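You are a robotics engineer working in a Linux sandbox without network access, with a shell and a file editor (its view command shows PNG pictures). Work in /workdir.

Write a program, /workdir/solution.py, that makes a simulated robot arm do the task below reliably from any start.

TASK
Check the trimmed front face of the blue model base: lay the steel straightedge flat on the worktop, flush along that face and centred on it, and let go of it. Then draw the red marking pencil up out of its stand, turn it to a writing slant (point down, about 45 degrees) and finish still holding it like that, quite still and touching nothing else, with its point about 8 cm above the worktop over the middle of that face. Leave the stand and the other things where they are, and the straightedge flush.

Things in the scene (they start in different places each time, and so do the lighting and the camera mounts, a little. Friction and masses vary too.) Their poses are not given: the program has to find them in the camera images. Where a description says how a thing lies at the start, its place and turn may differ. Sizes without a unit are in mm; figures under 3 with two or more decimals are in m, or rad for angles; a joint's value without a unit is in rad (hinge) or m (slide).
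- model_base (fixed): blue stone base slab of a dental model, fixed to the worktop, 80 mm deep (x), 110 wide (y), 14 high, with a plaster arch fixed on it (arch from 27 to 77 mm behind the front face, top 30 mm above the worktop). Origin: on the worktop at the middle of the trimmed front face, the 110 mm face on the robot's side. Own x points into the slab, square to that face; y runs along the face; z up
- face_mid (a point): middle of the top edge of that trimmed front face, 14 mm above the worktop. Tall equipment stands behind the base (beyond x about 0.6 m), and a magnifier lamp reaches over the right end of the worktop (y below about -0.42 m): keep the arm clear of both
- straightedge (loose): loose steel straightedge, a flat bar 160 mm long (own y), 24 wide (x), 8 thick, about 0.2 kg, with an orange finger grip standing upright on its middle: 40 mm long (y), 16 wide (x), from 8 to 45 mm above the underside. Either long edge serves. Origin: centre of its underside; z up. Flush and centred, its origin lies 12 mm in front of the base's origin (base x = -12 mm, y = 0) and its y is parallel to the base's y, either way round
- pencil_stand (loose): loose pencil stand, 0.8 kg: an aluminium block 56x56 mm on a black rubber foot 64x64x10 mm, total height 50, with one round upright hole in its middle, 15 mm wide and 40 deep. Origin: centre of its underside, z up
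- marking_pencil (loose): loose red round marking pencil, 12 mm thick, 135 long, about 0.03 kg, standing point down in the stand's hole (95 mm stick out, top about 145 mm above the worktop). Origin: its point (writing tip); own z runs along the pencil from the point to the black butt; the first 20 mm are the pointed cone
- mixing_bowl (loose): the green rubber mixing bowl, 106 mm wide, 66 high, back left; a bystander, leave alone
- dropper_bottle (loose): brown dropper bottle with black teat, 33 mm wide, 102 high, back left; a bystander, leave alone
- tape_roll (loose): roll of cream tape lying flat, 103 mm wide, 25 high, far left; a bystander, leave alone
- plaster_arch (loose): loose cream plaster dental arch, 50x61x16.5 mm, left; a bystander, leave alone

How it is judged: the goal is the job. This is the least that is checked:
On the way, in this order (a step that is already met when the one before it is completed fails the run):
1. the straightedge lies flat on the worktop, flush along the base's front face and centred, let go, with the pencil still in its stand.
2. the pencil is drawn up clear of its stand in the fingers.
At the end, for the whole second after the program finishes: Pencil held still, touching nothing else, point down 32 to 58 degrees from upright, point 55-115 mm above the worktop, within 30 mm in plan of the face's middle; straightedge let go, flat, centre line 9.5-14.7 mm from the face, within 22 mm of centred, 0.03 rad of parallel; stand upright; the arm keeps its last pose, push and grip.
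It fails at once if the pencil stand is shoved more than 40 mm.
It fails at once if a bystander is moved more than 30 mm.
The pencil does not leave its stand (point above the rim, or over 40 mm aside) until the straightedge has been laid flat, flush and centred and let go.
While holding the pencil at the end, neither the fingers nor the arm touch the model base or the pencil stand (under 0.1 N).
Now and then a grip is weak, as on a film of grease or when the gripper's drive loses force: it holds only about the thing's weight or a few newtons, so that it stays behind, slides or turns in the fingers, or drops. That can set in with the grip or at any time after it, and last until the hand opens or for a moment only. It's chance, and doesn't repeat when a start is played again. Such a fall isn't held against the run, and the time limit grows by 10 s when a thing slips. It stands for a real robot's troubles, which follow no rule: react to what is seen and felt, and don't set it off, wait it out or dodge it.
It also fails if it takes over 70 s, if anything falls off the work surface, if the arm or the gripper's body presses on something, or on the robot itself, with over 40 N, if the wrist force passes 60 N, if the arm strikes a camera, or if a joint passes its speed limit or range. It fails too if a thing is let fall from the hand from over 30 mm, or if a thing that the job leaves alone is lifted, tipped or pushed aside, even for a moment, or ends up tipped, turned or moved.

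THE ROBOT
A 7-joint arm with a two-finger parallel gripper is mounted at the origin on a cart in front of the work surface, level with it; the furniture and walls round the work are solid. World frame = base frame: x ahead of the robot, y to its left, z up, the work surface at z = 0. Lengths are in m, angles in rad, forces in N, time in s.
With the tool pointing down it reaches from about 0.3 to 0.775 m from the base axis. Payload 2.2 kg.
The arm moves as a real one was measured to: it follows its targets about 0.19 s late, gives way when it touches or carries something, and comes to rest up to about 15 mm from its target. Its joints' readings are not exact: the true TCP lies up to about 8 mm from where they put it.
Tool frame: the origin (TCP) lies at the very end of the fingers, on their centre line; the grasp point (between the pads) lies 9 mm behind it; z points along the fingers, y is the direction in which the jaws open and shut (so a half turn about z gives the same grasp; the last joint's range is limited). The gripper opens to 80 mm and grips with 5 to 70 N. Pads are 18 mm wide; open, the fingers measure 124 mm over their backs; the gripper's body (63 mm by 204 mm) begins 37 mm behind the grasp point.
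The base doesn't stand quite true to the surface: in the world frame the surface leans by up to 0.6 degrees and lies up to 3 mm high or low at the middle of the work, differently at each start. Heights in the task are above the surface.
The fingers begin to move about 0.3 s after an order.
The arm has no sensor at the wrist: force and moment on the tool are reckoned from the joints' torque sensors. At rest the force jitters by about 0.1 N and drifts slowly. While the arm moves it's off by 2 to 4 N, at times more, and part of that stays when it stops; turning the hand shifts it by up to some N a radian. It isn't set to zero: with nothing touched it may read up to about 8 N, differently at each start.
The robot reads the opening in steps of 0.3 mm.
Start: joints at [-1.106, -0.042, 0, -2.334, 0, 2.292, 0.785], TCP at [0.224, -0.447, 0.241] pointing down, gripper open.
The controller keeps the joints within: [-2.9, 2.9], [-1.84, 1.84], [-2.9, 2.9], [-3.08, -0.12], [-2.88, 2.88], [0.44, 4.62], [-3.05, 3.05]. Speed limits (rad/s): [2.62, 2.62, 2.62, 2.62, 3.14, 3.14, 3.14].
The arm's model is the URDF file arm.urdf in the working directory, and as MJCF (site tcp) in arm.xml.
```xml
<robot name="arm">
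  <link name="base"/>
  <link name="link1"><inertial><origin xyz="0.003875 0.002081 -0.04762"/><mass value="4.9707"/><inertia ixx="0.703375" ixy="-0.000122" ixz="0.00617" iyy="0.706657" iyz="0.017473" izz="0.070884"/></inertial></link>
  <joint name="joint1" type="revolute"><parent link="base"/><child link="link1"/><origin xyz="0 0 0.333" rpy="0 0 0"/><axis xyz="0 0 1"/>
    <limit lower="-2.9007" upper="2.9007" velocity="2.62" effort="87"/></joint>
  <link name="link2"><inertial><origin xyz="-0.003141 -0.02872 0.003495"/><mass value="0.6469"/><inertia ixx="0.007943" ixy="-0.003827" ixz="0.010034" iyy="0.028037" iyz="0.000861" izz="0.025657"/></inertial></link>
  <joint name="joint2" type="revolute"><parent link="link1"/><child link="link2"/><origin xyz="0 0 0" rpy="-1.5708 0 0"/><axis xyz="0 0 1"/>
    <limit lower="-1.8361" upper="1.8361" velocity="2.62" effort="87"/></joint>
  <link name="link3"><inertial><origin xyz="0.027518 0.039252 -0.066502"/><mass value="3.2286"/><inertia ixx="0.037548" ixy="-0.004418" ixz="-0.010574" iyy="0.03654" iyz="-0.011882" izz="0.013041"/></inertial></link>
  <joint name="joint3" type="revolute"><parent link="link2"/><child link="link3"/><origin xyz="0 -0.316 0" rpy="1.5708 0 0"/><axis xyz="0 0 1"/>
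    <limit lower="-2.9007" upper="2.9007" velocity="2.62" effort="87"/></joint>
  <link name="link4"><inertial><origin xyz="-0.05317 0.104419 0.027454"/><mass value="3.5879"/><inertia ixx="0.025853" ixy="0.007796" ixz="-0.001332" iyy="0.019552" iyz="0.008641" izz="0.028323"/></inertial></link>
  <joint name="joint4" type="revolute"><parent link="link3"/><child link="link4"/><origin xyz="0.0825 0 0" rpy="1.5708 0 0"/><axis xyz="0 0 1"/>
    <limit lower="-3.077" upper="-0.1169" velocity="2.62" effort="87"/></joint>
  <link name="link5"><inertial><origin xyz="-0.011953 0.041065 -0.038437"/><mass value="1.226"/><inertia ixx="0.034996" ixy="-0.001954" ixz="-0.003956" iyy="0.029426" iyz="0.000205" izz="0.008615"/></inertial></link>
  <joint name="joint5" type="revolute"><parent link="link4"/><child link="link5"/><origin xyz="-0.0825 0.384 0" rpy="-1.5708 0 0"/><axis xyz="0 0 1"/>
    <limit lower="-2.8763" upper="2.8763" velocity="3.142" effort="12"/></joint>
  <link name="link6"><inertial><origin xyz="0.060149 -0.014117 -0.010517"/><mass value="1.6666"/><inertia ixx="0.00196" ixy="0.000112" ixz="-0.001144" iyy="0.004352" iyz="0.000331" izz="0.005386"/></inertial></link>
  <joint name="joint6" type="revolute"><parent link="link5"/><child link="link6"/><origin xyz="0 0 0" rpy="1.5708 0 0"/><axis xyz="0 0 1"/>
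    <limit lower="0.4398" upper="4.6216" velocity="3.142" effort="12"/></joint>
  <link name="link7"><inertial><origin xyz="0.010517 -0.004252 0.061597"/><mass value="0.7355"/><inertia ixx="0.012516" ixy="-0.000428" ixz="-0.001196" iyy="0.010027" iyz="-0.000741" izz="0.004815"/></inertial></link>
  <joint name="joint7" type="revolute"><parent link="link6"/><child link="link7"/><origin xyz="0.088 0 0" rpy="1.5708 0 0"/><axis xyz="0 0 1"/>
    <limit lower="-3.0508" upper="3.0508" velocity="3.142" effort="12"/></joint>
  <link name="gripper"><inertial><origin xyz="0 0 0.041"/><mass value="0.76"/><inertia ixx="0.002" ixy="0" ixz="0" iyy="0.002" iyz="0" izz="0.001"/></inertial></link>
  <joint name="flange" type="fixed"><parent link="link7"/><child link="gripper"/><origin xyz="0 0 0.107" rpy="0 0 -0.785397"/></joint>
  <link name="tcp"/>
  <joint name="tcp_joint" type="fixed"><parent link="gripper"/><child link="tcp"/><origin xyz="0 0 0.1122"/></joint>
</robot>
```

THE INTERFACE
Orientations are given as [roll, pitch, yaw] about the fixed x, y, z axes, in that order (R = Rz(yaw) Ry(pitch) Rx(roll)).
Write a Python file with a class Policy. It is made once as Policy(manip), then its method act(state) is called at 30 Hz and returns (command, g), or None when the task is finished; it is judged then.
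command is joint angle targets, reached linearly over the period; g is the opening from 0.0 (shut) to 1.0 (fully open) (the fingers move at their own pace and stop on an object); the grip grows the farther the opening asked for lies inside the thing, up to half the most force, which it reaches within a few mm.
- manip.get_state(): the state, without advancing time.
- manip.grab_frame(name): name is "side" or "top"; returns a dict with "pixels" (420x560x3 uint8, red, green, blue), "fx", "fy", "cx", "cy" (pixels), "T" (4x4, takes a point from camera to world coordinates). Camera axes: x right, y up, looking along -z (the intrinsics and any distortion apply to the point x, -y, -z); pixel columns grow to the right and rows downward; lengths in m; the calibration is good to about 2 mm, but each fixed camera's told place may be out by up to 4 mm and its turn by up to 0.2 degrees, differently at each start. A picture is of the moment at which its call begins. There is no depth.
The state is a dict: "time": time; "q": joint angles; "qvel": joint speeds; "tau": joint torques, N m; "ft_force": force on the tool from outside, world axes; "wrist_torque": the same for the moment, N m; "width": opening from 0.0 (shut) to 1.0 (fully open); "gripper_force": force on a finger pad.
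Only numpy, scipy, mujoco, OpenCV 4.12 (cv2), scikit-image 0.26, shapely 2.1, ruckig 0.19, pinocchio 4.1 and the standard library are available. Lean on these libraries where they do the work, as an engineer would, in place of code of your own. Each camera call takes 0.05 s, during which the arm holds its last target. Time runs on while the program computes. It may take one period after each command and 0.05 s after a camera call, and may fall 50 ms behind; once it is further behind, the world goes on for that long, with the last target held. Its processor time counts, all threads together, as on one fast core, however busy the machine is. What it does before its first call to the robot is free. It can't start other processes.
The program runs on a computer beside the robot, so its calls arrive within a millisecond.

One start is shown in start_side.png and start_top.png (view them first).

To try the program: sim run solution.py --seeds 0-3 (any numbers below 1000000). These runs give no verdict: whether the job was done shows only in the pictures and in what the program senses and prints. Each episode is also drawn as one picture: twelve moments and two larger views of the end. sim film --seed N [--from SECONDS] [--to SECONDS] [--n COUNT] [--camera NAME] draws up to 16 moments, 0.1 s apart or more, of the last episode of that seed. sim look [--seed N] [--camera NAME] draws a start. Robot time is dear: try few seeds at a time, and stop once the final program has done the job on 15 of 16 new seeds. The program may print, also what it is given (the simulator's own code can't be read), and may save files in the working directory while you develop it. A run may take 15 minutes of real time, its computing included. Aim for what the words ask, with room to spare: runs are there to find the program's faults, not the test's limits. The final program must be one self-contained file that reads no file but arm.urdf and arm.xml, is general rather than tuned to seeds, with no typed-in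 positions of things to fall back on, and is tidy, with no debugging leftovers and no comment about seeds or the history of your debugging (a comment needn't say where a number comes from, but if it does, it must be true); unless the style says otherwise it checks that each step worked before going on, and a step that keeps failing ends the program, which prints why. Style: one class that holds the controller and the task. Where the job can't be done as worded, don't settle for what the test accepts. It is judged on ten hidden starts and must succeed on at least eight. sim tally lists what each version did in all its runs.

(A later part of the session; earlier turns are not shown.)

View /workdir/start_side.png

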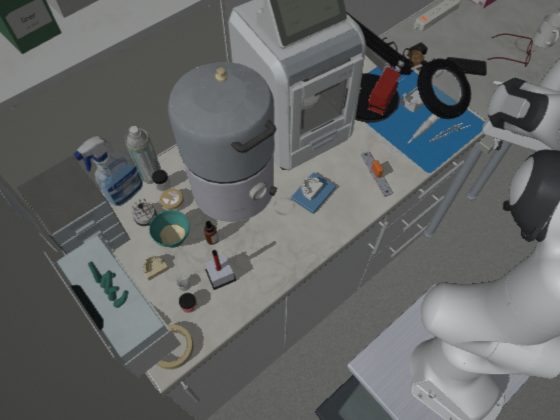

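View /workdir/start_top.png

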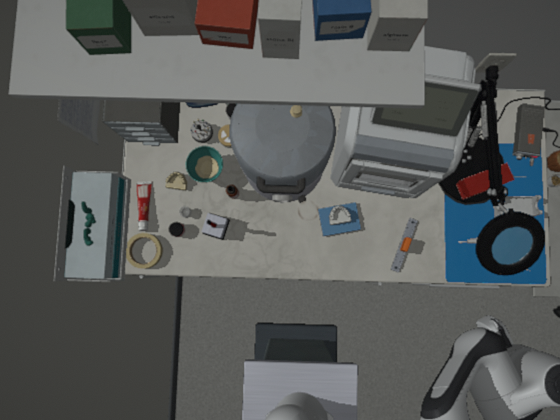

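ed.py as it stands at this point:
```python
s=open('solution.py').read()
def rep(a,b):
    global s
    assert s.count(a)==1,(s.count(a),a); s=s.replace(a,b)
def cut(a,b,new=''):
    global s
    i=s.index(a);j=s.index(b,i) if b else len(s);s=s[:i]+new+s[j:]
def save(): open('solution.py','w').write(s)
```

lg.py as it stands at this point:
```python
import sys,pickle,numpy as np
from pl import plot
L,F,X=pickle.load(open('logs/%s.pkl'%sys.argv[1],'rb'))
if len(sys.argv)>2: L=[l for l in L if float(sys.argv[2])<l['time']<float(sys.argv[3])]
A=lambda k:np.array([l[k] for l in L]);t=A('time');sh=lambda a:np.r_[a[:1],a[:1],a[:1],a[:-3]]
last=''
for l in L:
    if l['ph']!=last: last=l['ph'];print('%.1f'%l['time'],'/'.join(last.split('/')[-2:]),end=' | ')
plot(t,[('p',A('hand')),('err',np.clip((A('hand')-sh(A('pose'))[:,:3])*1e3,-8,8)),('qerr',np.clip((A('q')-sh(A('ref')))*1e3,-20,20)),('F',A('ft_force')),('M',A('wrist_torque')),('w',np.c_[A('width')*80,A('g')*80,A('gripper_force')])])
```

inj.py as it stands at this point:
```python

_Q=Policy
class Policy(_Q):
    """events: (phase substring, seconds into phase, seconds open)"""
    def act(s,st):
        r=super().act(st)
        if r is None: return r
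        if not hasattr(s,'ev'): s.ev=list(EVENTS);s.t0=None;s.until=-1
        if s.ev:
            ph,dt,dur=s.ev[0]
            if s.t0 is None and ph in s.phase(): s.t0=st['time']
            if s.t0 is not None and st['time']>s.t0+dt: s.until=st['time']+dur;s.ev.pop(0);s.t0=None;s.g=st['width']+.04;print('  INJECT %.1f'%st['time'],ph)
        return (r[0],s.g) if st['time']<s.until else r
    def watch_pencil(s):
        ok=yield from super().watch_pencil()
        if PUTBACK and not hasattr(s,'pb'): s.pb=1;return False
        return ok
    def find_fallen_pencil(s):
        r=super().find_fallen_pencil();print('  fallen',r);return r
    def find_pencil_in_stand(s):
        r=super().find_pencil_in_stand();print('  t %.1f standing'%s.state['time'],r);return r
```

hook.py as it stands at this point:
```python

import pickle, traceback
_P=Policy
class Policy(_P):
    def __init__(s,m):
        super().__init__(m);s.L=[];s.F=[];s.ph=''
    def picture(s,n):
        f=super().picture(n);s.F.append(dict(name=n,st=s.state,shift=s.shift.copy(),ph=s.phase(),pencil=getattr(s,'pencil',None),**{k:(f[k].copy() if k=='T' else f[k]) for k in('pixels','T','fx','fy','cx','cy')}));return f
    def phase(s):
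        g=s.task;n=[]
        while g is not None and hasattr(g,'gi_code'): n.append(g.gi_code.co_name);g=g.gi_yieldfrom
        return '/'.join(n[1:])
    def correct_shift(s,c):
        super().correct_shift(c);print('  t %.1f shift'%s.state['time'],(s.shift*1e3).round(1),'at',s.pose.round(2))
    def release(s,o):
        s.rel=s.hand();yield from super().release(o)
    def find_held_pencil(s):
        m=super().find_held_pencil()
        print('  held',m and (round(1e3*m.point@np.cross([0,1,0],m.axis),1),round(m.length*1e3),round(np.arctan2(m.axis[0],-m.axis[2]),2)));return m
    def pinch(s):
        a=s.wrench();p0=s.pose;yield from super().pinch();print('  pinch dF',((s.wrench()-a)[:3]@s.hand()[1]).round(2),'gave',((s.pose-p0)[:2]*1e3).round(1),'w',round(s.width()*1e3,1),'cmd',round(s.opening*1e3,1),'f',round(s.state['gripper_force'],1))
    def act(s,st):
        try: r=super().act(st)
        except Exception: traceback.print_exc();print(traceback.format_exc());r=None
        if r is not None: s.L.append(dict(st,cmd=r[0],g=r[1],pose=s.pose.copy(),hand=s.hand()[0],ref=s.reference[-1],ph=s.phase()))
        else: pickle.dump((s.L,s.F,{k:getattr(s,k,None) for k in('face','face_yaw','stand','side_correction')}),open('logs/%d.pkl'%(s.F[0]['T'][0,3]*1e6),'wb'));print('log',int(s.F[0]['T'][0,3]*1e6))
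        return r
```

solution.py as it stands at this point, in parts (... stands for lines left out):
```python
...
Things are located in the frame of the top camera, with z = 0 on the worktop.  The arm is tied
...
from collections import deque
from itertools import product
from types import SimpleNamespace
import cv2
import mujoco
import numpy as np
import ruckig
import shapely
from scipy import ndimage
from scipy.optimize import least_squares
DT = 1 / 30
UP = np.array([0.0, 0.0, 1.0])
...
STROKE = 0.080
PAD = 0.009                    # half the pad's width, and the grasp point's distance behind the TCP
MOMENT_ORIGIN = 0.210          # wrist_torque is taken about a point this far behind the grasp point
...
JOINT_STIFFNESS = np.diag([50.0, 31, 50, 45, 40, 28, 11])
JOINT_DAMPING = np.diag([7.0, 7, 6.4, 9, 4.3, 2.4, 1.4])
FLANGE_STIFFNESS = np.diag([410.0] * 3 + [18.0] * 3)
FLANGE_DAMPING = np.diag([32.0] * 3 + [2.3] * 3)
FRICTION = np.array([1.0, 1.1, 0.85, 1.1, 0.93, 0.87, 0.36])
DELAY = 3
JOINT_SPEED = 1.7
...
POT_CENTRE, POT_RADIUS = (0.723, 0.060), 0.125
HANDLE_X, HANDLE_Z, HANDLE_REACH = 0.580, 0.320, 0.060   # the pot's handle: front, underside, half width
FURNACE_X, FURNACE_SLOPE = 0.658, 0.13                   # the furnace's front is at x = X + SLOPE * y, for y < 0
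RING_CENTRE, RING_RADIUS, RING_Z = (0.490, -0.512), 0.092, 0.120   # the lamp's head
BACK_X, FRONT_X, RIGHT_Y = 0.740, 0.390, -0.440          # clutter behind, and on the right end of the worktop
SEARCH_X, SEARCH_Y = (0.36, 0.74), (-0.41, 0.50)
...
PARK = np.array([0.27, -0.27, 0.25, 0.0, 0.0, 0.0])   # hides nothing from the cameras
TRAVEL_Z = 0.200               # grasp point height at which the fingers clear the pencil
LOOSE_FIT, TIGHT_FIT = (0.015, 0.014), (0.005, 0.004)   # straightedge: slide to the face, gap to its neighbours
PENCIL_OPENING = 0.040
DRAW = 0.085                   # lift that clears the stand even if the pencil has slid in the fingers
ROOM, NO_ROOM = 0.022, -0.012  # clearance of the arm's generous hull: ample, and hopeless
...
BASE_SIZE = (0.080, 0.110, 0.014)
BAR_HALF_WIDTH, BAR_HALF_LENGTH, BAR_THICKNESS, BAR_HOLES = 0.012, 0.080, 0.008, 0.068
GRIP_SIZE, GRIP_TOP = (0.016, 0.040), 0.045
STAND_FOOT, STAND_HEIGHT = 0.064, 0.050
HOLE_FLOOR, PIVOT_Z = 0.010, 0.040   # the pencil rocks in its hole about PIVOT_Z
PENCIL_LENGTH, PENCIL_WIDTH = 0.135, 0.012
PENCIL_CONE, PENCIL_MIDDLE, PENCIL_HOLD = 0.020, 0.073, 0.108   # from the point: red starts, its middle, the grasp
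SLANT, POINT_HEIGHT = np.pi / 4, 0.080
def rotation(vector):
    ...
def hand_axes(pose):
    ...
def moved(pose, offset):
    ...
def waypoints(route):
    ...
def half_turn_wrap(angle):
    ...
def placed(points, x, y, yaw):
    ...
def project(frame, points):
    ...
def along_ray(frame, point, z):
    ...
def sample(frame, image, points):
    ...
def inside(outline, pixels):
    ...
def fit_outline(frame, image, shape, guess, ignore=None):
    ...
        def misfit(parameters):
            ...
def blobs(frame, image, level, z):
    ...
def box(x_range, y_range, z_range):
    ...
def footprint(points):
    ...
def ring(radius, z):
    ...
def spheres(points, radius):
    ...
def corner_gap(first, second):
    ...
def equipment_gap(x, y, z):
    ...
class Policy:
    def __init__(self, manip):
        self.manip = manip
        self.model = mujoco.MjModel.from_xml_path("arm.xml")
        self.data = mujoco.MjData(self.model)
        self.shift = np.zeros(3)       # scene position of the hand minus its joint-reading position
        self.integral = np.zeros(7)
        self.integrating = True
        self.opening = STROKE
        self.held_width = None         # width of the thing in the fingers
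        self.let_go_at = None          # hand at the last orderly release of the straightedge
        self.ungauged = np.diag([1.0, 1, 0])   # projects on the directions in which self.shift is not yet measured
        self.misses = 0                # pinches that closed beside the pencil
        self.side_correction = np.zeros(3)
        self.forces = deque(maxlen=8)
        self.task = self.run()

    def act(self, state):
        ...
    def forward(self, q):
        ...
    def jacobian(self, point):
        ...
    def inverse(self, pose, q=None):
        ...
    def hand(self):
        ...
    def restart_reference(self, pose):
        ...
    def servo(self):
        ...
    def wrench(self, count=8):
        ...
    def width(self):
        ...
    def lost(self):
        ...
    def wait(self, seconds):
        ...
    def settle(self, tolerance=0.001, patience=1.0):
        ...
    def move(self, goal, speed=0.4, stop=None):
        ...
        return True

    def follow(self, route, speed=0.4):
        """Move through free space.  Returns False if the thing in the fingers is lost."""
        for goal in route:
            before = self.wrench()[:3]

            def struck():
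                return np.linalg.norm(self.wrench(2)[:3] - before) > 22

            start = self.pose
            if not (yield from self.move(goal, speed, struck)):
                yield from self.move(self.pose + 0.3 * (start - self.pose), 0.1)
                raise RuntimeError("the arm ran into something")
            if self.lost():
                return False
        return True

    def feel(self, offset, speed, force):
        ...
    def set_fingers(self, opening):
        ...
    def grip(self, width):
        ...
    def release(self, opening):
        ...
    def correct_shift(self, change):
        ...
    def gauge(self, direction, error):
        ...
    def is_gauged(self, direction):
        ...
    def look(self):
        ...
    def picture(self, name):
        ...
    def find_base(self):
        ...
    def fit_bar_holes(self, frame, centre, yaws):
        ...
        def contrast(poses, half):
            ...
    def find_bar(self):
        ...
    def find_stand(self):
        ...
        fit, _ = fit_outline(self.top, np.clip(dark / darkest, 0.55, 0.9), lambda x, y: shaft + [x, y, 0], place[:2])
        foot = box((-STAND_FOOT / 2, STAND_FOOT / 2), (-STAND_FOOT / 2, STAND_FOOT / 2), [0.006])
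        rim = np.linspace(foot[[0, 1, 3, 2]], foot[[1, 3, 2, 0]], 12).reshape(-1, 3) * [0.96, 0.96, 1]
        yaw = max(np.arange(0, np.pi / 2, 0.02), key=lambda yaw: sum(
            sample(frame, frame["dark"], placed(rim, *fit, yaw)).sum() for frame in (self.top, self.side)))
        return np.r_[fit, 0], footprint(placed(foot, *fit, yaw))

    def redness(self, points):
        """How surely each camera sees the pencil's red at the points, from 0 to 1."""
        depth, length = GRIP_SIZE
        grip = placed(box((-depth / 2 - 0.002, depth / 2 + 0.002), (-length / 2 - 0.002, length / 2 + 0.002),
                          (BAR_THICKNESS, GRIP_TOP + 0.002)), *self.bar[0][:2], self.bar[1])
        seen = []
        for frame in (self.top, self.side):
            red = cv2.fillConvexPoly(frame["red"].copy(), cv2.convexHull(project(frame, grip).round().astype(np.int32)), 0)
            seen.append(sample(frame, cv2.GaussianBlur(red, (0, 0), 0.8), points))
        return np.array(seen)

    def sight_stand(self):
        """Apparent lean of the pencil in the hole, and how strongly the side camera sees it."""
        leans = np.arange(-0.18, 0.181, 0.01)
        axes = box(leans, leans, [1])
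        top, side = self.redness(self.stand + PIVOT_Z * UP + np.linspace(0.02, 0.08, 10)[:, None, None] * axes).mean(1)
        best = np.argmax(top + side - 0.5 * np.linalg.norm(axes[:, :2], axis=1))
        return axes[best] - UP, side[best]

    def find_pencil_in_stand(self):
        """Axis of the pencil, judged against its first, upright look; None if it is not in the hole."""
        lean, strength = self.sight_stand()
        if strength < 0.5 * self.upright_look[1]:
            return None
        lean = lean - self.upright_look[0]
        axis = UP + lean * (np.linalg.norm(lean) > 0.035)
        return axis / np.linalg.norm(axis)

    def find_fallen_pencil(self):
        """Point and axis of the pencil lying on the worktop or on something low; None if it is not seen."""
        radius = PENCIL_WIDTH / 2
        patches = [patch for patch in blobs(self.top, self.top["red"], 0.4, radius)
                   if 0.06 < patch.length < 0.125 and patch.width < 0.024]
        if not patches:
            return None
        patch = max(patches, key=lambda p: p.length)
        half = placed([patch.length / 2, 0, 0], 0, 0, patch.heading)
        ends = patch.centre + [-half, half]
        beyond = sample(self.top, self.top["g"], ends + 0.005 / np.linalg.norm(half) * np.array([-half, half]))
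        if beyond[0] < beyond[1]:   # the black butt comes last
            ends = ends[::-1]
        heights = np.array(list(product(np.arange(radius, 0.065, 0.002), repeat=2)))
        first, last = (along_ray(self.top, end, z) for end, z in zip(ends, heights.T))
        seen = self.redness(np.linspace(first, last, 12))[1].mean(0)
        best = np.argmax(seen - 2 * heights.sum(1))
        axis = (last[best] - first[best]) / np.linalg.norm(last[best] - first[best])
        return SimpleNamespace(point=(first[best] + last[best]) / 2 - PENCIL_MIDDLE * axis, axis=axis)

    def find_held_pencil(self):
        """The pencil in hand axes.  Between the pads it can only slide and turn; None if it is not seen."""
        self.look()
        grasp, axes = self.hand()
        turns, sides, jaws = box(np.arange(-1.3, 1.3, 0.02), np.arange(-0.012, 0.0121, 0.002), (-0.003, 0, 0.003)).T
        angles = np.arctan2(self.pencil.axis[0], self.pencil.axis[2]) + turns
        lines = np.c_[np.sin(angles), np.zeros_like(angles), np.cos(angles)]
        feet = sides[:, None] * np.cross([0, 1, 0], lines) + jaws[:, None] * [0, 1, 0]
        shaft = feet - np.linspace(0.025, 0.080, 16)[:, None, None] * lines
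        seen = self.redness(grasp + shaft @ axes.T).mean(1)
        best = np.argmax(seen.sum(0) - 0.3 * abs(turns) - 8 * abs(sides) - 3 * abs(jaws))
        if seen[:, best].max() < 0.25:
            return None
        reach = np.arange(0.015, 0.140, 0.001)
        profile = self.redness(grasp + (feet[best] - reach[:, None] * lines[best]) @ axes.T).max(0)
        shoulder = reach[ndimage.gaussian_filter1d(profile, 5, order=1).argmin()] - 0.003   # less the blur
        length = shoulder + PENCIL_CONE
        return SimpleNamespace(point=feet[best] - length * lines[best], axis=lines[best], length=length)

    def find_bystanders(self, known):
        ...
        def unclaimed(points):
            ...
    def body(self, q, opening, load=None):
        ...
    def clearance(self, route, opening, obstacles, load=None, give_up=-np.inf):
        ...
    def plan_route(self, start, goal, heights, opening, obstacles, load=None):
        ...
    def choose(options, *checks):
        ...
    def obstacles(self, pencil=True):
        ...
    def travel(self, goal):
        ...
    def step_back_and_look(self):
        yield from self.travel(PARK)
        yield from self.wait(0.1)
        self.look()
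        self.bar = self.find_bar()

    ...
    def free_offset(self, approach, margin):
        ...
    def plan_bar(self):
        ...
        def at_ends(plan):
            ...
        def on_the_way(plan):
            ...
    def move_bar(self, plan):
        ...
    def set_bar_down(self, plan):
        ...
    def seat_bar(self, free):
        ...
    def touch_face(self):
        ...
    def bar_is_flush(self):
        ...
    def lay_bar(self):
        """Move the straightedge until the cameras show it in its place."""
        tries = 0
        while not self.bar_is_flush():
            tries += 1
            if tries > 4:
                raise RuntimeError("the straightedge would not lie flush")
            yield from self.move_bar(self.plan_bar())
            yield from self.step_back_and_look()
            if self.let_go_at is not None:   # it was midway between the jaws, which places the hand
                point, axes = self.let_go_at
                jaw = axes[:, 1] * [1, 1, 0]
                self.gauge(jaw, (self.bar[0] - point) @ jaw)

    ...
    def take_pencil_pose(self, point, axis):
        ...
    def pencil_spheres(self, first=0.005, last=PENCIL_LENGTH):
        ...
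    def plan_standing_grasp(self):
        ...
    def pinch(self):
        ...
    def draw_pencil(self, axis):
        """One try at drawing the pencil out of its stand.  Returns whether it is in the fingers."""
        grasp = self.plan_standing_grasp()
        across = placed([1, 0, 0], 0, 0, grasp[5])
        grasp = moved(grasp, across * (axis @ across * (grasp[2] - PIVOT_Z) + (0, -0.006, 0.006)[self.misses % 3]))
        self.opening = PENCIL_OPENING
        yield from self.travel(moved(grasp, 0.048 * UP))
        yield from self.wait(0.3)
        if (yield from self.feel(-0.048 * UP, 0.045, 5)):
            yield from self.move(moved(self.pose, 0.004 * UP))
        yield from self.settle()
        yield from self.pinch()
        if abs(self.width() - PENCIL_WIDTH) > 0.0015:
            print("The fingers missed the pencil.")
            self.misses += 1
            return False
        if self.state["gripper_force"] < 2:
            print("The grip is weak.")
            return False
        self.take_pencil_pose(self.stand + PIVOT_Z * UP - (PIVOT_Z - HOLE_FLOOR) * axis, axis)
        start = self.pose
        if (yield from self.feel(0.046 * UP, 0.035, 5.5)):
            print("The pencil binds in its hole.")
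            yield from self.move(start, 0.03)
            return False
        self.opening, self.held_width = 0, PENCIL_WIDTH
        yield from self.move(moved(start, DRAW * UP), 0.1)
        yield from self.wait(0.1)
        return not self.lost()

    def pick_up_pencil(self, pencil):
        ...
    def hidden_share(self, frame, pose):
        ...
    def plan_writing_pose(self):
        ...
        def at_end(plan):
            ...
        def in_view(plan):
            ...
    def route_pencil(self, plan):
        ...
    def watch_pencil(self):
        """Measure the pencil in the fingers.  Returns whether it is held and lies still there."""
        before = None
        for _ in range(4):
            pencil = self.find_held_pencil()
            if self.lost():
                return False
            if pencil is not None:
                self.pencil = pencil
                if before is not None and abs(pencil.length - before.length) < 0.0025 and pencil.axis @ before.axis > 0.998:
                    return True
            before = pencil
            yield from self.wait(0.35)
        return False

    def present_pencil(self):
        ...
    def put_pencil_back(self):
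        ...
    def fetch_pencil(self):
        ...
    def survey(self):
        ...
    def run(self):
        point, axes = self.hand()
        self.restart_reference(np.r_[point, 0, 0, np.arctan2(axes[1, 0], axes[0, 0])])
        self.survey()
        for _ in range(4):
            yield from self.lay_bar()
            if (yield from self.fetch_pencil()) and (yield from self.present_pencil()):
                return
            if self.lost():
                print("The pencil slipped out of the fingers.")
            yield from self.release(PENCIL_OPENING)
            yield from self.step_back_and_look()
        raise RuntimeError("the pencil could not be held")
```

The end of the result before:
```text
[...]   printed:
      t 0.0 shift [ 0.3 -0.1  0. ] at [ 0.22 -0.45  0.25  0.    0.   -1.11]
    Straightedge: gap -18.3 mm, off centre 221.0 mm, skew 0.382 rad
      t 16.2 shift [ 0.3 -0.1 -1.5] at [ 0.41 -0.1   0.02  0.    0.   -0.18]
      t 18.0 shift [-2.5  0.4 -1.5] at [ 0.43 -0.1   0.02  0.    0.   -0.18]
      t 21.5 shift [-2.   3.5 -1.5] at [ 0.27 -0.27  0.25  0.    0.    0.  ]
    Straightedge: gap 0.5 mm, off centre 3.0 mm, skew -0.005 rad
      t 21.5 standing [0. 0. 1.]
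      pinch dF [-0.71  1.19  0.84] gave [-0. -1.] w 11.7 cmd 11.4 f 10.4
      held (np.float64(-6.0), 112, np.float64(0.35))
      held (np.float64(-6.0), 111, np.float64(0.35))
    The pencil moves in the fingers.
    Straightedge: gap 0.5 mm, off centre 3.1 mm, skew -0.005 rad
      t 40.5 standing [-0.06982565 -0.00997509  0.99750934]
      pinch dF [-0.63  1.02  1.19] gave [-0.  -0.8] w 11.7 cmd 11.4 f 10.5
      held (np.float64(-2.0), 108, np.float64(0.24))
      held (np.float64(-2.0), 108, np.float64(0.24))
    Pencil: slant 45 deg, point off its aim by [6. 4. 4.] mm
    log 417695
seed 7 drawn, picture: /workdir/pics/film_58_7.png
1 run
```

```bash
cd /workdir; python3 - <<'E'
from ed import rep,cut,save
rep('''        lean = lean - self.upright_look[0]
        axis = UP + lean * (np.linalg.norm(lean) > 0.035)
''','''        axis = UP + (lean - self.upright_look[0]) * self.pencil_touched
''')
rep("        self.misses = 0 ","        self.pencil_touched = False\n        self.misses = 0 ")
rep("        yield from self.pinch()\n","        self.pencil_touched = True\n        yield from self.pinch()\n")
save()
E
sed -i "s/st\['width'\]+.04/st['width']+.3/" inj.py
mk(){ (cat solution.py hook.py; echo "EVENTS=$1;PUTBACK=$2"; cat inj.py) > inj_run.py; }
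mk "[('move_bar/follow',1.0,.4),('present_pencil/follow',0.5,.4)]" 0; sim run inj_run.py --seeds 7
mk "[('present_pencil/settle',0,.4)]" 0; sim run inj_run.py --seeds 6
```

```text
seed 7: ran (77.31 s, 0.68 s of it while the program computed)
  peaks (forces smoothed over 0.04 s; joint_speed as a share of its limit): {'wrist_N': 10.56, 'joint_speed': 0.47}
  printed:
      t 0.0 shift [ 0.3 -0.1  0. ] at [ 0.22 -0.45  0.25  0.    0.   -1.11]
    Straightedge: gap -18.3 mm, off centre 221.0 mm, skew 0.382 rad
      INJECT 7.2 move_bar/follow
    The straightedge slipped out of the fingers.
    Straightedge: gap -3.0 mm, off centre 116.5 mm, skew 0.202 rad
    The straightedge slipped out of the fingers.
    Straightedge: gap -1.5 mm, off centre 121.1 mm, skew 0.194 rad
      t 41.4 shift [ 0.3 -0.1 -1.5] at [ 0.41 -0.1   0.02  0.    0.   -0.18]
      t 43.0 shift [-2.4  0.4 -1.5] at [ 0.42 -0.1   0.02  0.    0.   -0.18]
      t 46.6 shift [-1.9  3.  -1.5] at [ 0.27 -0.27  0.25  0.    0.   -0.  ]
    Straightedge: gap 0.5 mm, off centre 2.3 mm, skew 0.000 rad
      t 46.6 standing [0. 0. 1.]
      pinch dF [-0.89  0.9   0.78] gave [-0.  -0.8] w 11.7 cmd 11.4 f 10.2
      INJECT 56.2 present_pencil/follow
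      held (np.float64(6.0), 83, np.float64(0.37))
    The pencil slipped out of the fingers.
    Straightedge: gap 0.5 mm, off centre 2.3 mm, skew 0.000 rad
      t 60.6 standing None
      fallen namespace(point=array([ 0.48048289, -0.16196567,  0.006     ]), axis=array([-0.29706648, -0.9548568 ,  0.        ]))
      fallen namespace(point=array([ 0.48024527, -0.16189031,  0.006     ]), axis=array([-0.29408574, -0.95577904,  0.        ]))
      held (np.float64(-0.0), 109, np.float64(-1.57))
      held (np.float64(0.0), 110, np.float64(-1.57))
    Pencil: slant 45 deg, point off its aim by [-0.  1.  7.] mm
    log 417695
seed 7 drawn, picture: /workdir/pics/film_59_7.png
1 run
seed 6: stopped at 80.00 s: out of time (80.0 s, 0.5 s of it while the program computed)
  peaks (forces smoothed over 0.04 s; joint_speed as a share of its limit): {'wrist_N': 11.57, 'joint_speed': 0.46}
  printed:
      t 0.0 shift [-1.3 -0.6  0. ] at [ 0.22 -0.45  0.25  0.    0.   -1.11]
    Straightedge: gap -94.6 mm, off centre -254.7 mm, skew 0.359 rad
      t 17.1 shift [-1.3 -0.6 -5.3] at [ 0.44 -0.01  0.02  0.    0.   -0.08]
      t 18.4 shift [-3.7 -0.4 -5.3] at [ 0.45 -0.01  0.02  0.    0.   -0.08]
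      t 22.1 shift [-3.6  0.7 -5.3] at [ 0.27 -0.27  0.25  0.    0.   -0.  ]
    Straightedge: gap 0.5 mm, off centre 1.2 mm, skew 0.003 rad
      t 22.1 standing [0. 0. 1.]
      pinch dF [0.1  0.01 0.62] gave [0. 0.] w 11.4 cmd 11.2 f 13.6
      INJECT 36.7 present_pencil/settle
      held (np.float64(-2.0), 112, np.float64(0.35))
      held (np.float64(4.0), 93, np.float64(0.33))
      held (np.float64(6.0), 93, np.float64(0.33))
    The pencil slipped out of the fingers.
    Straightedge: gap 2.7 mm, off centre 2.4 mm, skew -0.019 rad
      t 57.0 shift [-3.5  1.4 -5.3] at [ 0.27 -0.27  0.25  0.    0.    0.  ]
    Straightedge: gap 0.2 mm, off centre 0.6 mm, skew 0.023 rad
      t 72.5 shift [-3.5  1.9 -5.3] at [ 0.27 -0.27  0.25  0.    0.    0.  ]
    Straightedge: gap -1.8 mm, off centre 0.2 mm, skew 0.030 rad
seed 6 drawn, picture: /workdir/pics/film_60_6.png
1 run
```

```bash
cd /workdir; python3 lg.py 417695 6 34; sim film --seed 6 --from 36.8 --to 38.3 --n 8 --camera side
```

View /workdir/p.png

View /workdir/pics/film_60_6.png

View /workdir/pics/film_59_7.png

```text
6.0 grip/set_fingers | 6.1 follow/move | 8.2 set_bar_down/move | 8.7 set_bar_down/wait | 9.0 feel/move | 11.0 set_fingers/wait | 11.5 release/set_fingers | 12.2 move_bar/move | 13.1 follow/move | 15.4 step_back_and_look/wait | 15.5 follow/move | 18.2 move_bar/wait | 18.5 feel/move | 19.7 settle/wait | 19.9 move_bar/settle | 20.9 set_fingers/wait | 21.4 grip/set_fingers | 21.7 follow/move | 22.4 set_fingers/wait | 22.9 release/set_fingers | 23.6 follow/move | 26.2 step_back_and_look/wait | 26.4 follow/move | 29.1 move_bar/wait | 29.4 feel/move | 30.6 settle/wait | 30.8 set_fingers/wait | 31.2 grip/set_fingers | 31.6 follow/move | 33.4 set_bar_down/move | 33.9 set_bar_down/wait | picture: /workdir/pics/part_1_6.png
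```

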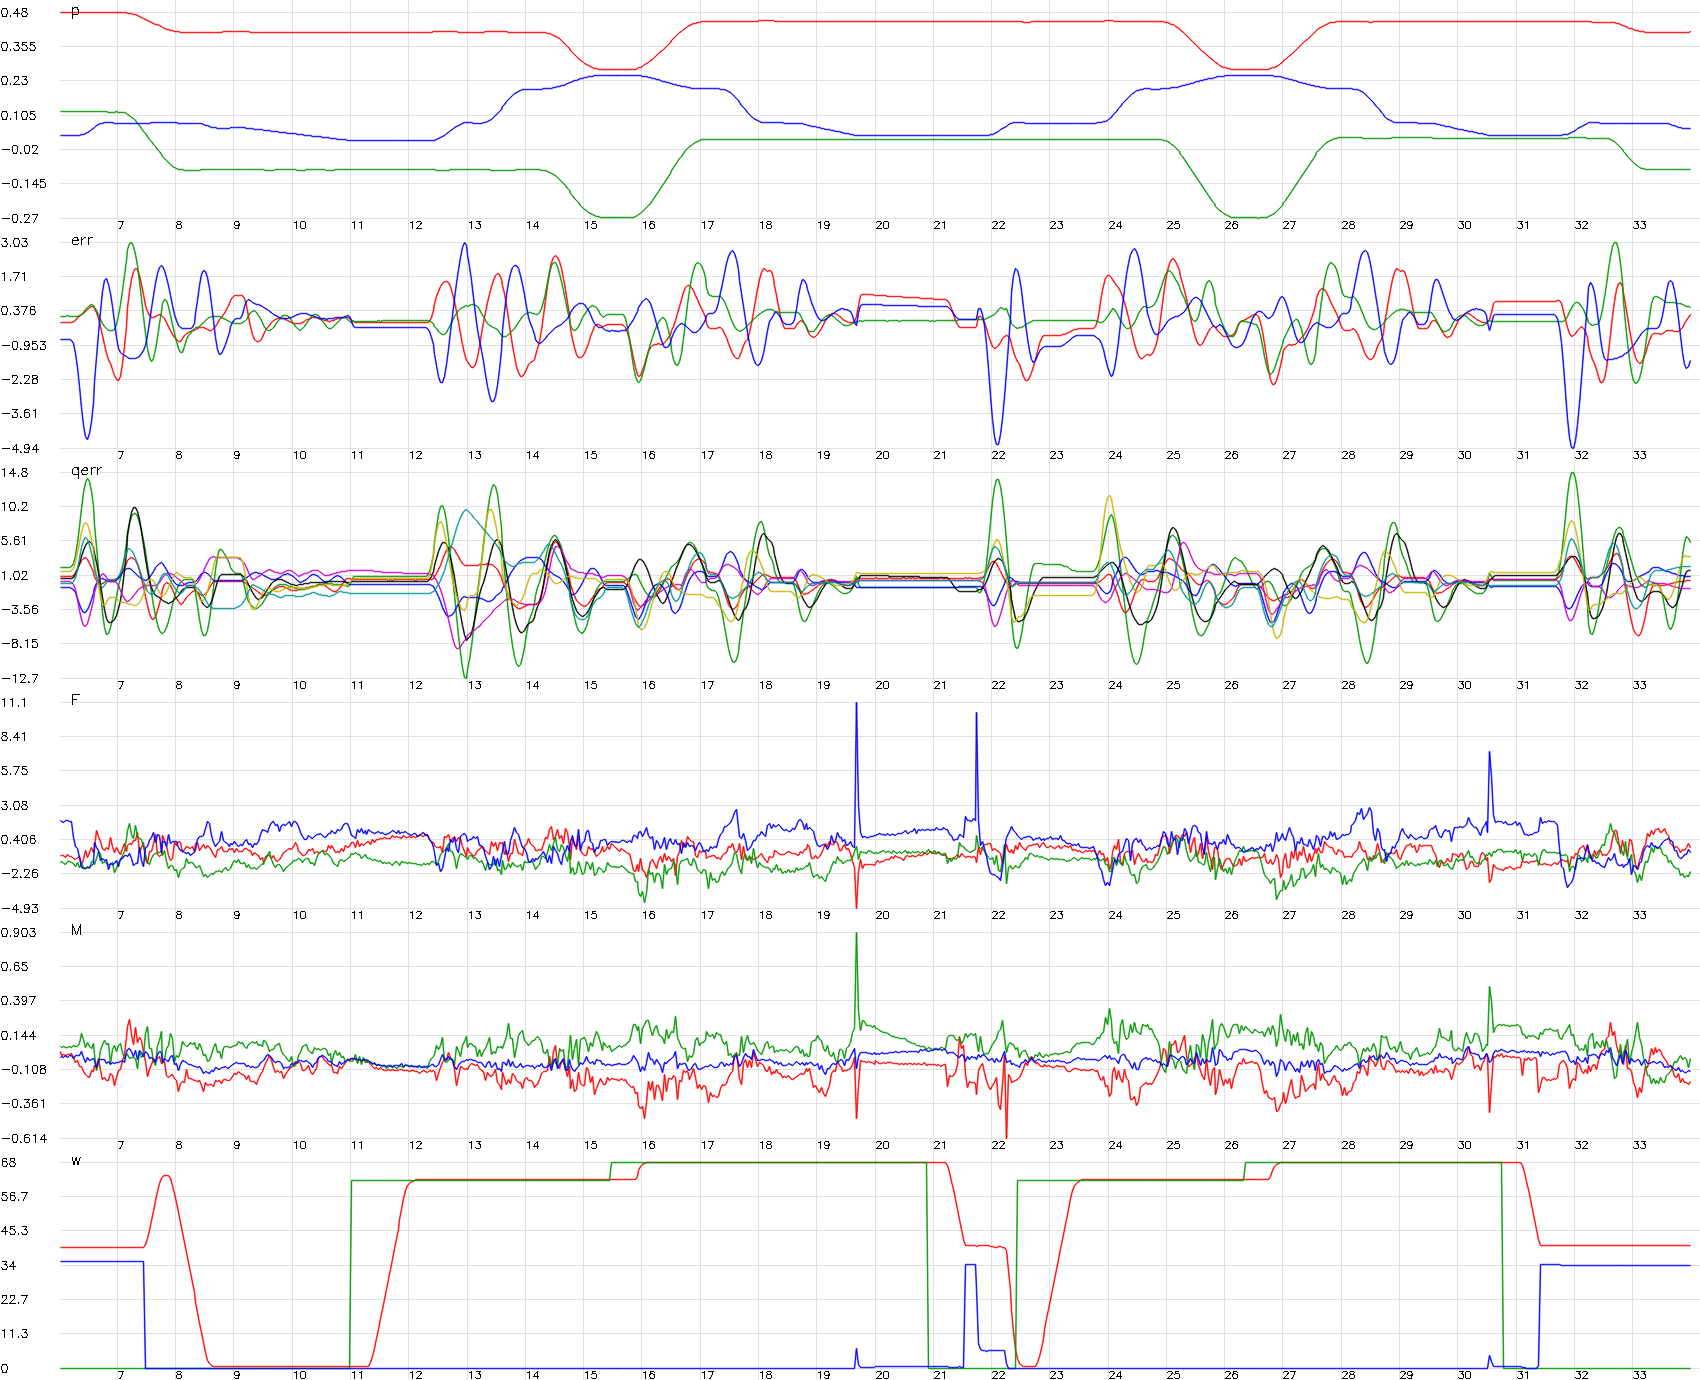

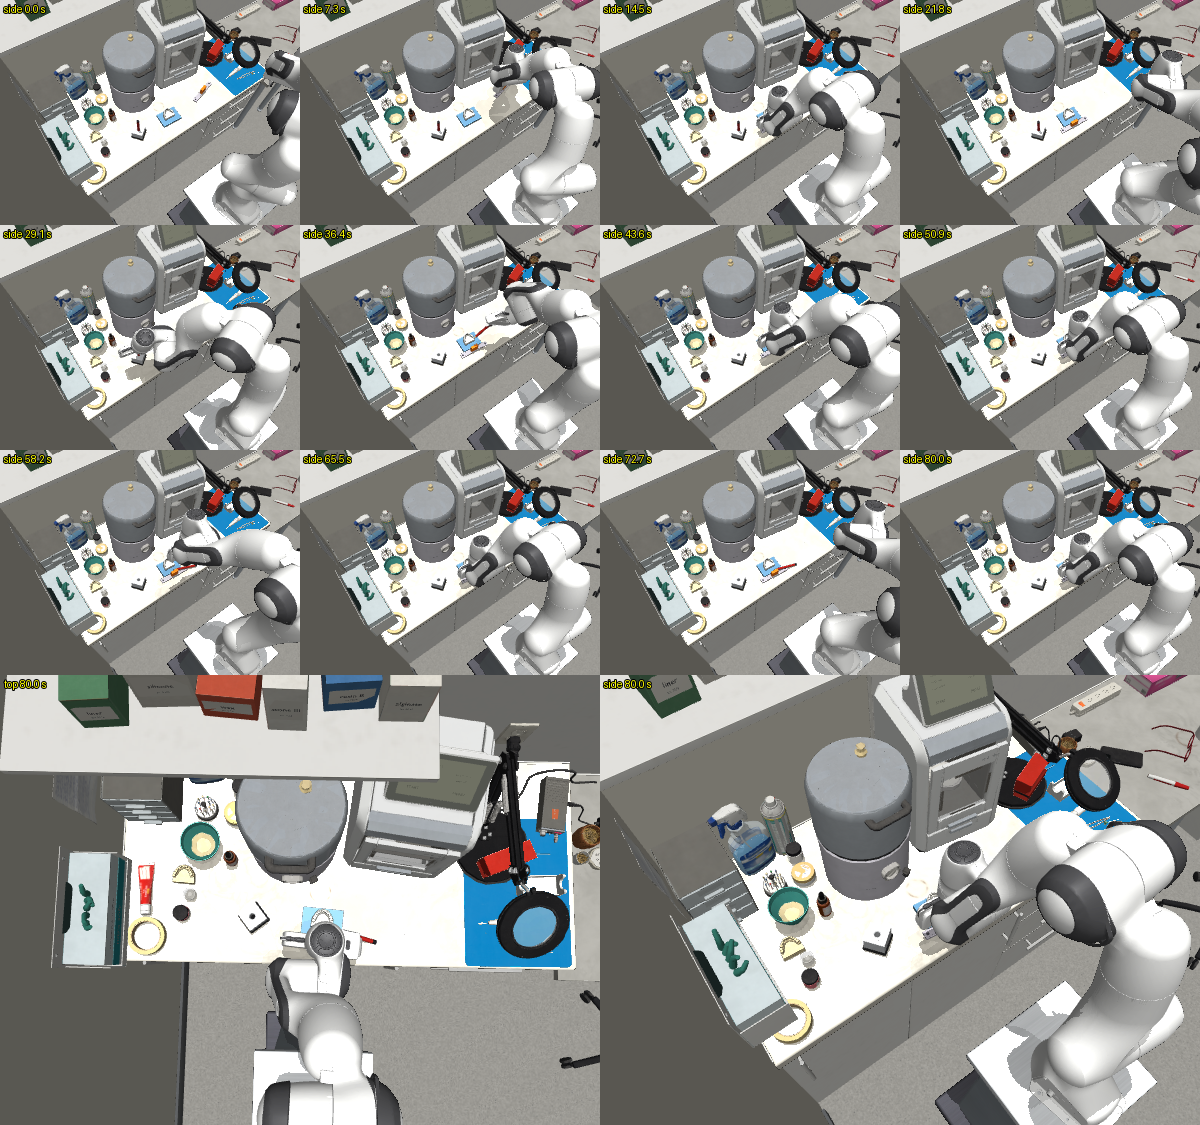

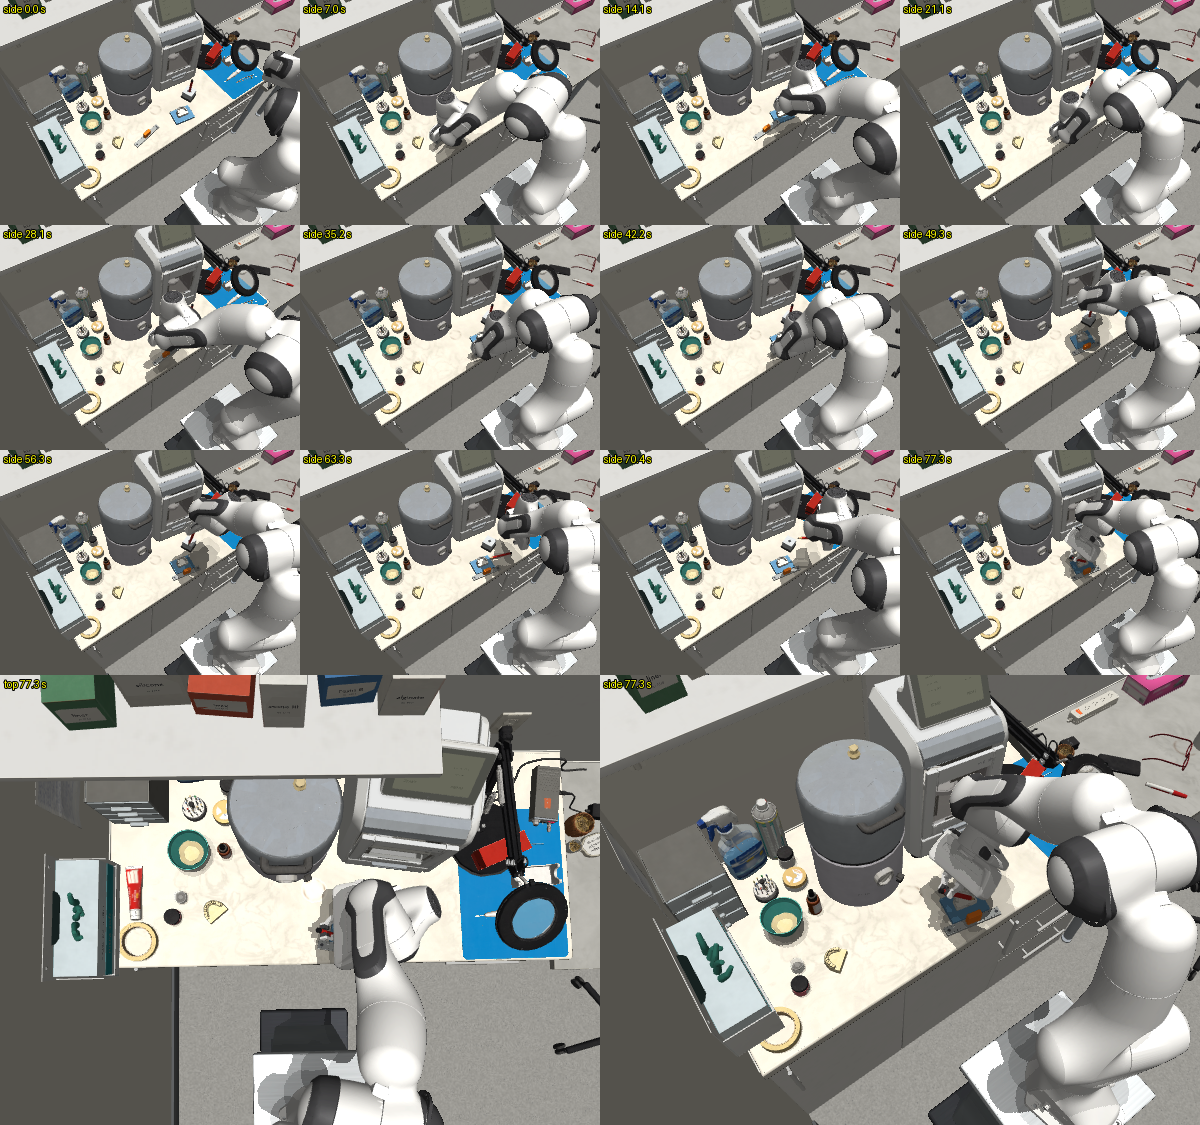

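```bash
cd /workdir; python3 - <<'E'
from ed import rep,cut,save
cut("    def redness","    def sight_stand",'''    def pencil_red(self, frame):
        """The picture's redness, without the straightedge's grip, whose shaded sides look red too."""
        x, y = np.array(GRIP_SIZE) / 2 + 0.002
        grip = placed(box((-x, x), (-y, y), (BAR_THICKNESS, GRIP_TOP + 0.002)), *self.bar[0][:2], self.bar[1])
        return cv2.fillConvexPoly(frame["red"].copy(), cv2.convexHull(project(frame, grip).round().astype(np.int32)), 0)

    def redness(self, points):
        """How surely each camera sees the pencil at the points, from 0 to 1."""
        return np.array([sample(frame, cv2.GaussianBlur(self.pencil_red(frame), (0, 0), 0.8), points)
                         for frame in (self.top, self.side)])

    def pencil_covers_bar(self):
        top = box(np.linspace(-0.015, 0.015, 11), np.linspace(-0.09, 0.09, 61), [BAR_THICKNESS + PENCIL_WIDTH / 2])
        return self.redness(placed(top, *self.bar[0][:2], self.bar[1]))[0].max() > 0.6

''')
rep('''blobs(self.top, self.top["red"], 0.4, radius)''','''blobs(self.top, self.pencil_red(self.top), 0.4, radius)''')
rep("        self.look()\n        self.bar = self.find_bar()\n\n","        self.look()\n\n")
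rep('''            yield from self.step_back_and_look()
            if self.let_go_at''','''            yield from self.step_back_and_look()
            self.bar = self.find_bar()
            if self.let_go_at''')
cut("        for _ in range(4):\n            yield from self.lay_bar()",None,'''        yield from self.lay_bar()
        for _ in range(4):
            if (yield from self.fetch_pencil()) and (yield from self.present_pencil()):
                return
            if self.lost():
                print("The pencil slipped out of the fingers.")
            yield from self.release(PENCIL_OPENING)
            yield from self.step_back_and_look()
            if self.pencil_covers_bar():
                print("The pencil lies on the straightedge, which therefore cannot be checked again.")
            else:
                self.bar = self.find_bar()
                yield from self.lay_bar()
        raise RuntimeError("the pencil could not be held")
''')
cut("        for goal in route:\n            before","            start = self.pose\n",'''        def struck():
            return np.linalg.norm(self.wrench(2)[:3] - self.forces[0][:3]) > 16

        for goal in route:
''')
rep("self.feel(0.046 * UP, 0.035, 5.5)","self.feel(0.046 * UP, 0.035, 6.5)")
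save()
s=open('hook.py').read()
s=s.replace("    def pinch","""    def feel(s,o,v,f):
        a=s.wrench()[:3];d=o/np.linalg.norm(o);p0=s.hand()[0];pk=0;g=super().feel(o,v,f)
        try:
            while True: next(g);pk=max(pk,(a-s.wrench(2)[:3])@d);yield
        except StopIteration as e: r=e.value
        s.fl=getattr(s,'fl','')+' | %s %.0f/%.0f pk%.1f/%.0f'%('HIT' if r else 'free',1e3*(s.hand()[0]-p0)@d,1e3*np.linalg.norm(o),pk,f);return r
    def pinch""").replace("print('log',","print(s.fl);print('log',").replace("(round(1e3*m.point@np.cross([0,1,0],m.axis),1),round(m.length*1e3),round(np.arctan2(m.axis[0],-m.axis[2]),2))","'%.0f %.0f %.2f'%(1e3*m.point@np.cross([0,1,0],m.axis),m.length*1e3,np.arctan2(m.axis[0],-m.axis[2]))")
open('hook.py','w').write(s)
E
mk(){ (cat solution.py hook.py; echo "EVENTS=$1;PUTBACK=$2"; cat inj.py) > inj_run.py; }
mk "[('present_pencil/settle',0,.4)]" 0; sim run inj_run.py --seeds 6;  sim run inj_run.py --seeds 100-101
```

```text
seed 6: ran (52.78 s, 0.68 s of it while the program computed)
  peaks (forces smoothed over 0.04 s; joint_speed as a share of its limit): {'wrist_N': 13.23, 'joint_speed': 0.46}
  printed:
      t 0.0 shift [-1.3 -0.6  0. ] at [ 0.22 -0.45  0.25  0.    0.   -1.11]
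    Straightedge: gap -94.6 mm, off centre -254.7 mm, skew 0.359 rad
      t 17.0 shift [-1.3 -0.6 -5.3] at [ 0.44 -0.01  0.02  0.    0.   -0.08]
      t 18.4 shift [-3.7 -0.4 -5.3] at [ 0.45 -0.01  0.02  0.    0.   -0.08]
      t 22.1 shift [-3.6  0.7 -5.3] at [ 0.27 -0.27  0.25  0.    0.   -0.  ]
    Straightedge: gap 0.3 mm, off centre 1.2 mm, skew -0.002 rad
      t 22.1 standing [0. 0. 1.]
      pinch dF [0.22 0.01 0.78] gave [0. 0.] w 11.4 cmd 11.2 f 13.5
      INJECT 36.7 present_pencil/settle
      held -2 112 0.35
      held 4 93 0.33
      held 6 93 0.33
    The pencil slipped out of the fingers.
    The pencil lies on the straightedge, which therefore cannot be checked again.
      t 41.3 standing None
      fallen namespace(point=array([ 0.46670082, -0.01539104,  0.01989951]), axis=array([-0.4655879 , -0.87836095, -0.10821249]))
      fallen namespace(point=array([ 0.4668638 , -0.01508235,  0.01995006]), axis=array([-0.46552362, -0.87830945, -0.10890488]))
      held 0 127 -1.66
      held -0 127 -1.66
    Pencil: slant 44 deg, point off its aim by [10.  3. -7.] mm
     | free 45/45 pk1.7/6 | HIT 28/46 pk7.8/8 | HIT 19/29 pk5.8/6 | HIT 10/26 pk0.5/4 | HIT 9/27 pk4.8/5 | free 49/48 pk1.3/5 | free 47/46 pk1.8/6 | HIT 27/34 pk1.2/4
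    log 417102
seed 6 drawn, picture: /workdir/pics/film_61_6.png
1 run
seed 100: ran (73.09 s, 1.39 s of it while the program computed)
  peaks (forces smoothed over 0.04 s; joint_speed as a share of its limit): {'wrist_N': 12.01, 'joint_speed': 0.46}
  printed:
      t 0.0 shift [-0.7 -2.3  0. ] at [ 0.22 -0.45  0.25  0.    0.   -1.11]
    Straightedge: gap -153.6 mm, off centre -108.3 mm, skew 0.197 rad
      t 15.5 shift [-0.7 -2.3 -2.2] at [ 0.41 -0.06  0.02  0.    0.   -0.3 ]
      t 17.2 shift [-5.7 -0.8 -2.2] at [ 0.42 -0.07  0.02  0.    0.   -0.3 ]
      t 20.8 shift [-6.4 -3.3 -2.2] at [ 0.27 -0.27  0.25  0.    0.    0.  ]
    Straightedge: gap 0.2 mm, off centre -2.8 mm, skew -0.002 rad
      t 20.8 standing [0. 0. 1.]
      pinch dF [ 0.33 -0.29  0.11] gave [0. 0.] w 11.4 cmd 11.2 f 12.3
      INJECT 36.9 present_pencil/settle
      held 0 113 0.31
      held -0 122 0.57
      held 8 81 0.67
    The pencil slipped out of the fingers.
    The pencil lies on the straightedge, which therefore cannot be checked again.
      t 41.3 standing None
      fallen namespace(point=array([ 0.39156973, -0.10067987,  0.02679111]), axis=array([ 0.46413944, -0.87091056, -0.16152206]))
      fallen namespace(point=array([ 0.39137174, -0.10068933,  0.02453119]), axis=array([ 0.4677495 , -0.87200839, -0.14426286]))
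    The pencil slipped out of the fingers.
    The pencil lies on the straightedge, which therefore cannot be checked again.
      t 52.1 standing None
      fallen namespace(point=array([ 0.39124042, -0.100792  ,  0.03134707]), axis=array([ 0.47816444, -0.85599808, -0.19653515]))
      fallen namespace(point=array([ 0.39141243, -0.10110275,  0.03125371]), axis=array([ 0.47836091, -0.85618095, -0.19525628]))
      held 0 116 1.29
      held 0 120 1.29
      held 0 120 1.29
    Pencil: slant 18 deg, point off its aim by [-16.  24. -57.] mm
      held 0 83 1.59
      held 0 83 1.59
    Pencil: slant 57 deg, point off its aim by [25. -7. 40.] mm
      held 0 88 1.59
      held -0 88 1.59
    Pencil: slant 45 deg, point off its aim by [-2. -3. -3.] mm
     | free 45/45 pk0.5/6 | HIT 28/46 pk5.1/8 | HIT 16/29 pk5.9/6 | HIT 13/25 pk0.4/4 | HIT 15/27 pk4.4/5 | free 50/48 pk2.2/5 | free 47/46 pk3.1/6 | HIT 31/34 pk3.6/4 | free 34/34 pk0.7/4
    log 398284
seed 101: ran (50.52 s, 0.25 s of it while the program computed)
  peaks (forces smoothed over 0.04 s; joint_speed as a share of its limit): {'wrist_N': 9.07, 'joint_speed': 0.46}
  printed:
      t 0.0 shift [-0.9  1.5  0. ] at [ 0.22 -0.44  0.25  0.    0.   -1.11]
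    Straightedge: gap 0.9 mm, off centre 300.8 mm, skew 1.158 rad
      t 17.1 shift [-0.9  1.5 -0.9] at [ 0.49 -0.09  0.02  0.    0.    0.07]
      t 18.6 shift [-3.2  1.4 -0.9] at [ 0.5  -0.09  0.02  0.    0.    0.07]
      t 22.3 shift [-3.4  4.1 -0.9] at [ 0.27 -0.27  0.25  0.    0.    0.  ]
    Straightedge: gap 0.2 mm, off centre 2.7 mm, skew 0.003 rad
      t 22.3 standing [0. 0. 1.]
      pinch dF [-0.36  1.29  0.15] gave [0. 0.] w 11.7 cmd 11.4 f 9.7
      INJECT 35.8 present_pencil/settle
      held -2 112 0.31
      held 12 108 0.43
      held None
    The pencil slipped out of the fingers.
    Straightedge: gap 1.4 mm, off centre 2.5 mm, skew -0.002 rad
      t 41.2 standing None
      fallen namespace(point=array([ 0.50802936, -0.10003282,  0.0358338 ]), axis=array([ 0.51908569, -0.82302714, -0.23060002]))
      fallen namespace(point=array([ 0.50796918, -0.10007063,  0.0358338 ]), axis=array([ 0.51907589, -0.82303332, -0.23060002]))
    Giving up: there is no clear way for the arm
     | free 45/45 pk0.9/6 | HIT 26/46 pk7.5/8 | HIT 16/29 pk5.8/6 | HIT 16/28 pk3.4/4 | HIT 13/27 pk4.8/5 | free 49/48 pk1.5/5 | free 47/46 pk2.2/6 | free 33/34 pk3.3/4
    log 389245
seed 100 drawn, picture: /workdir/pics/film_63_100.png
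seed 101 drawn, picture: /workdir/pics/film_63_101.png
2 run
```

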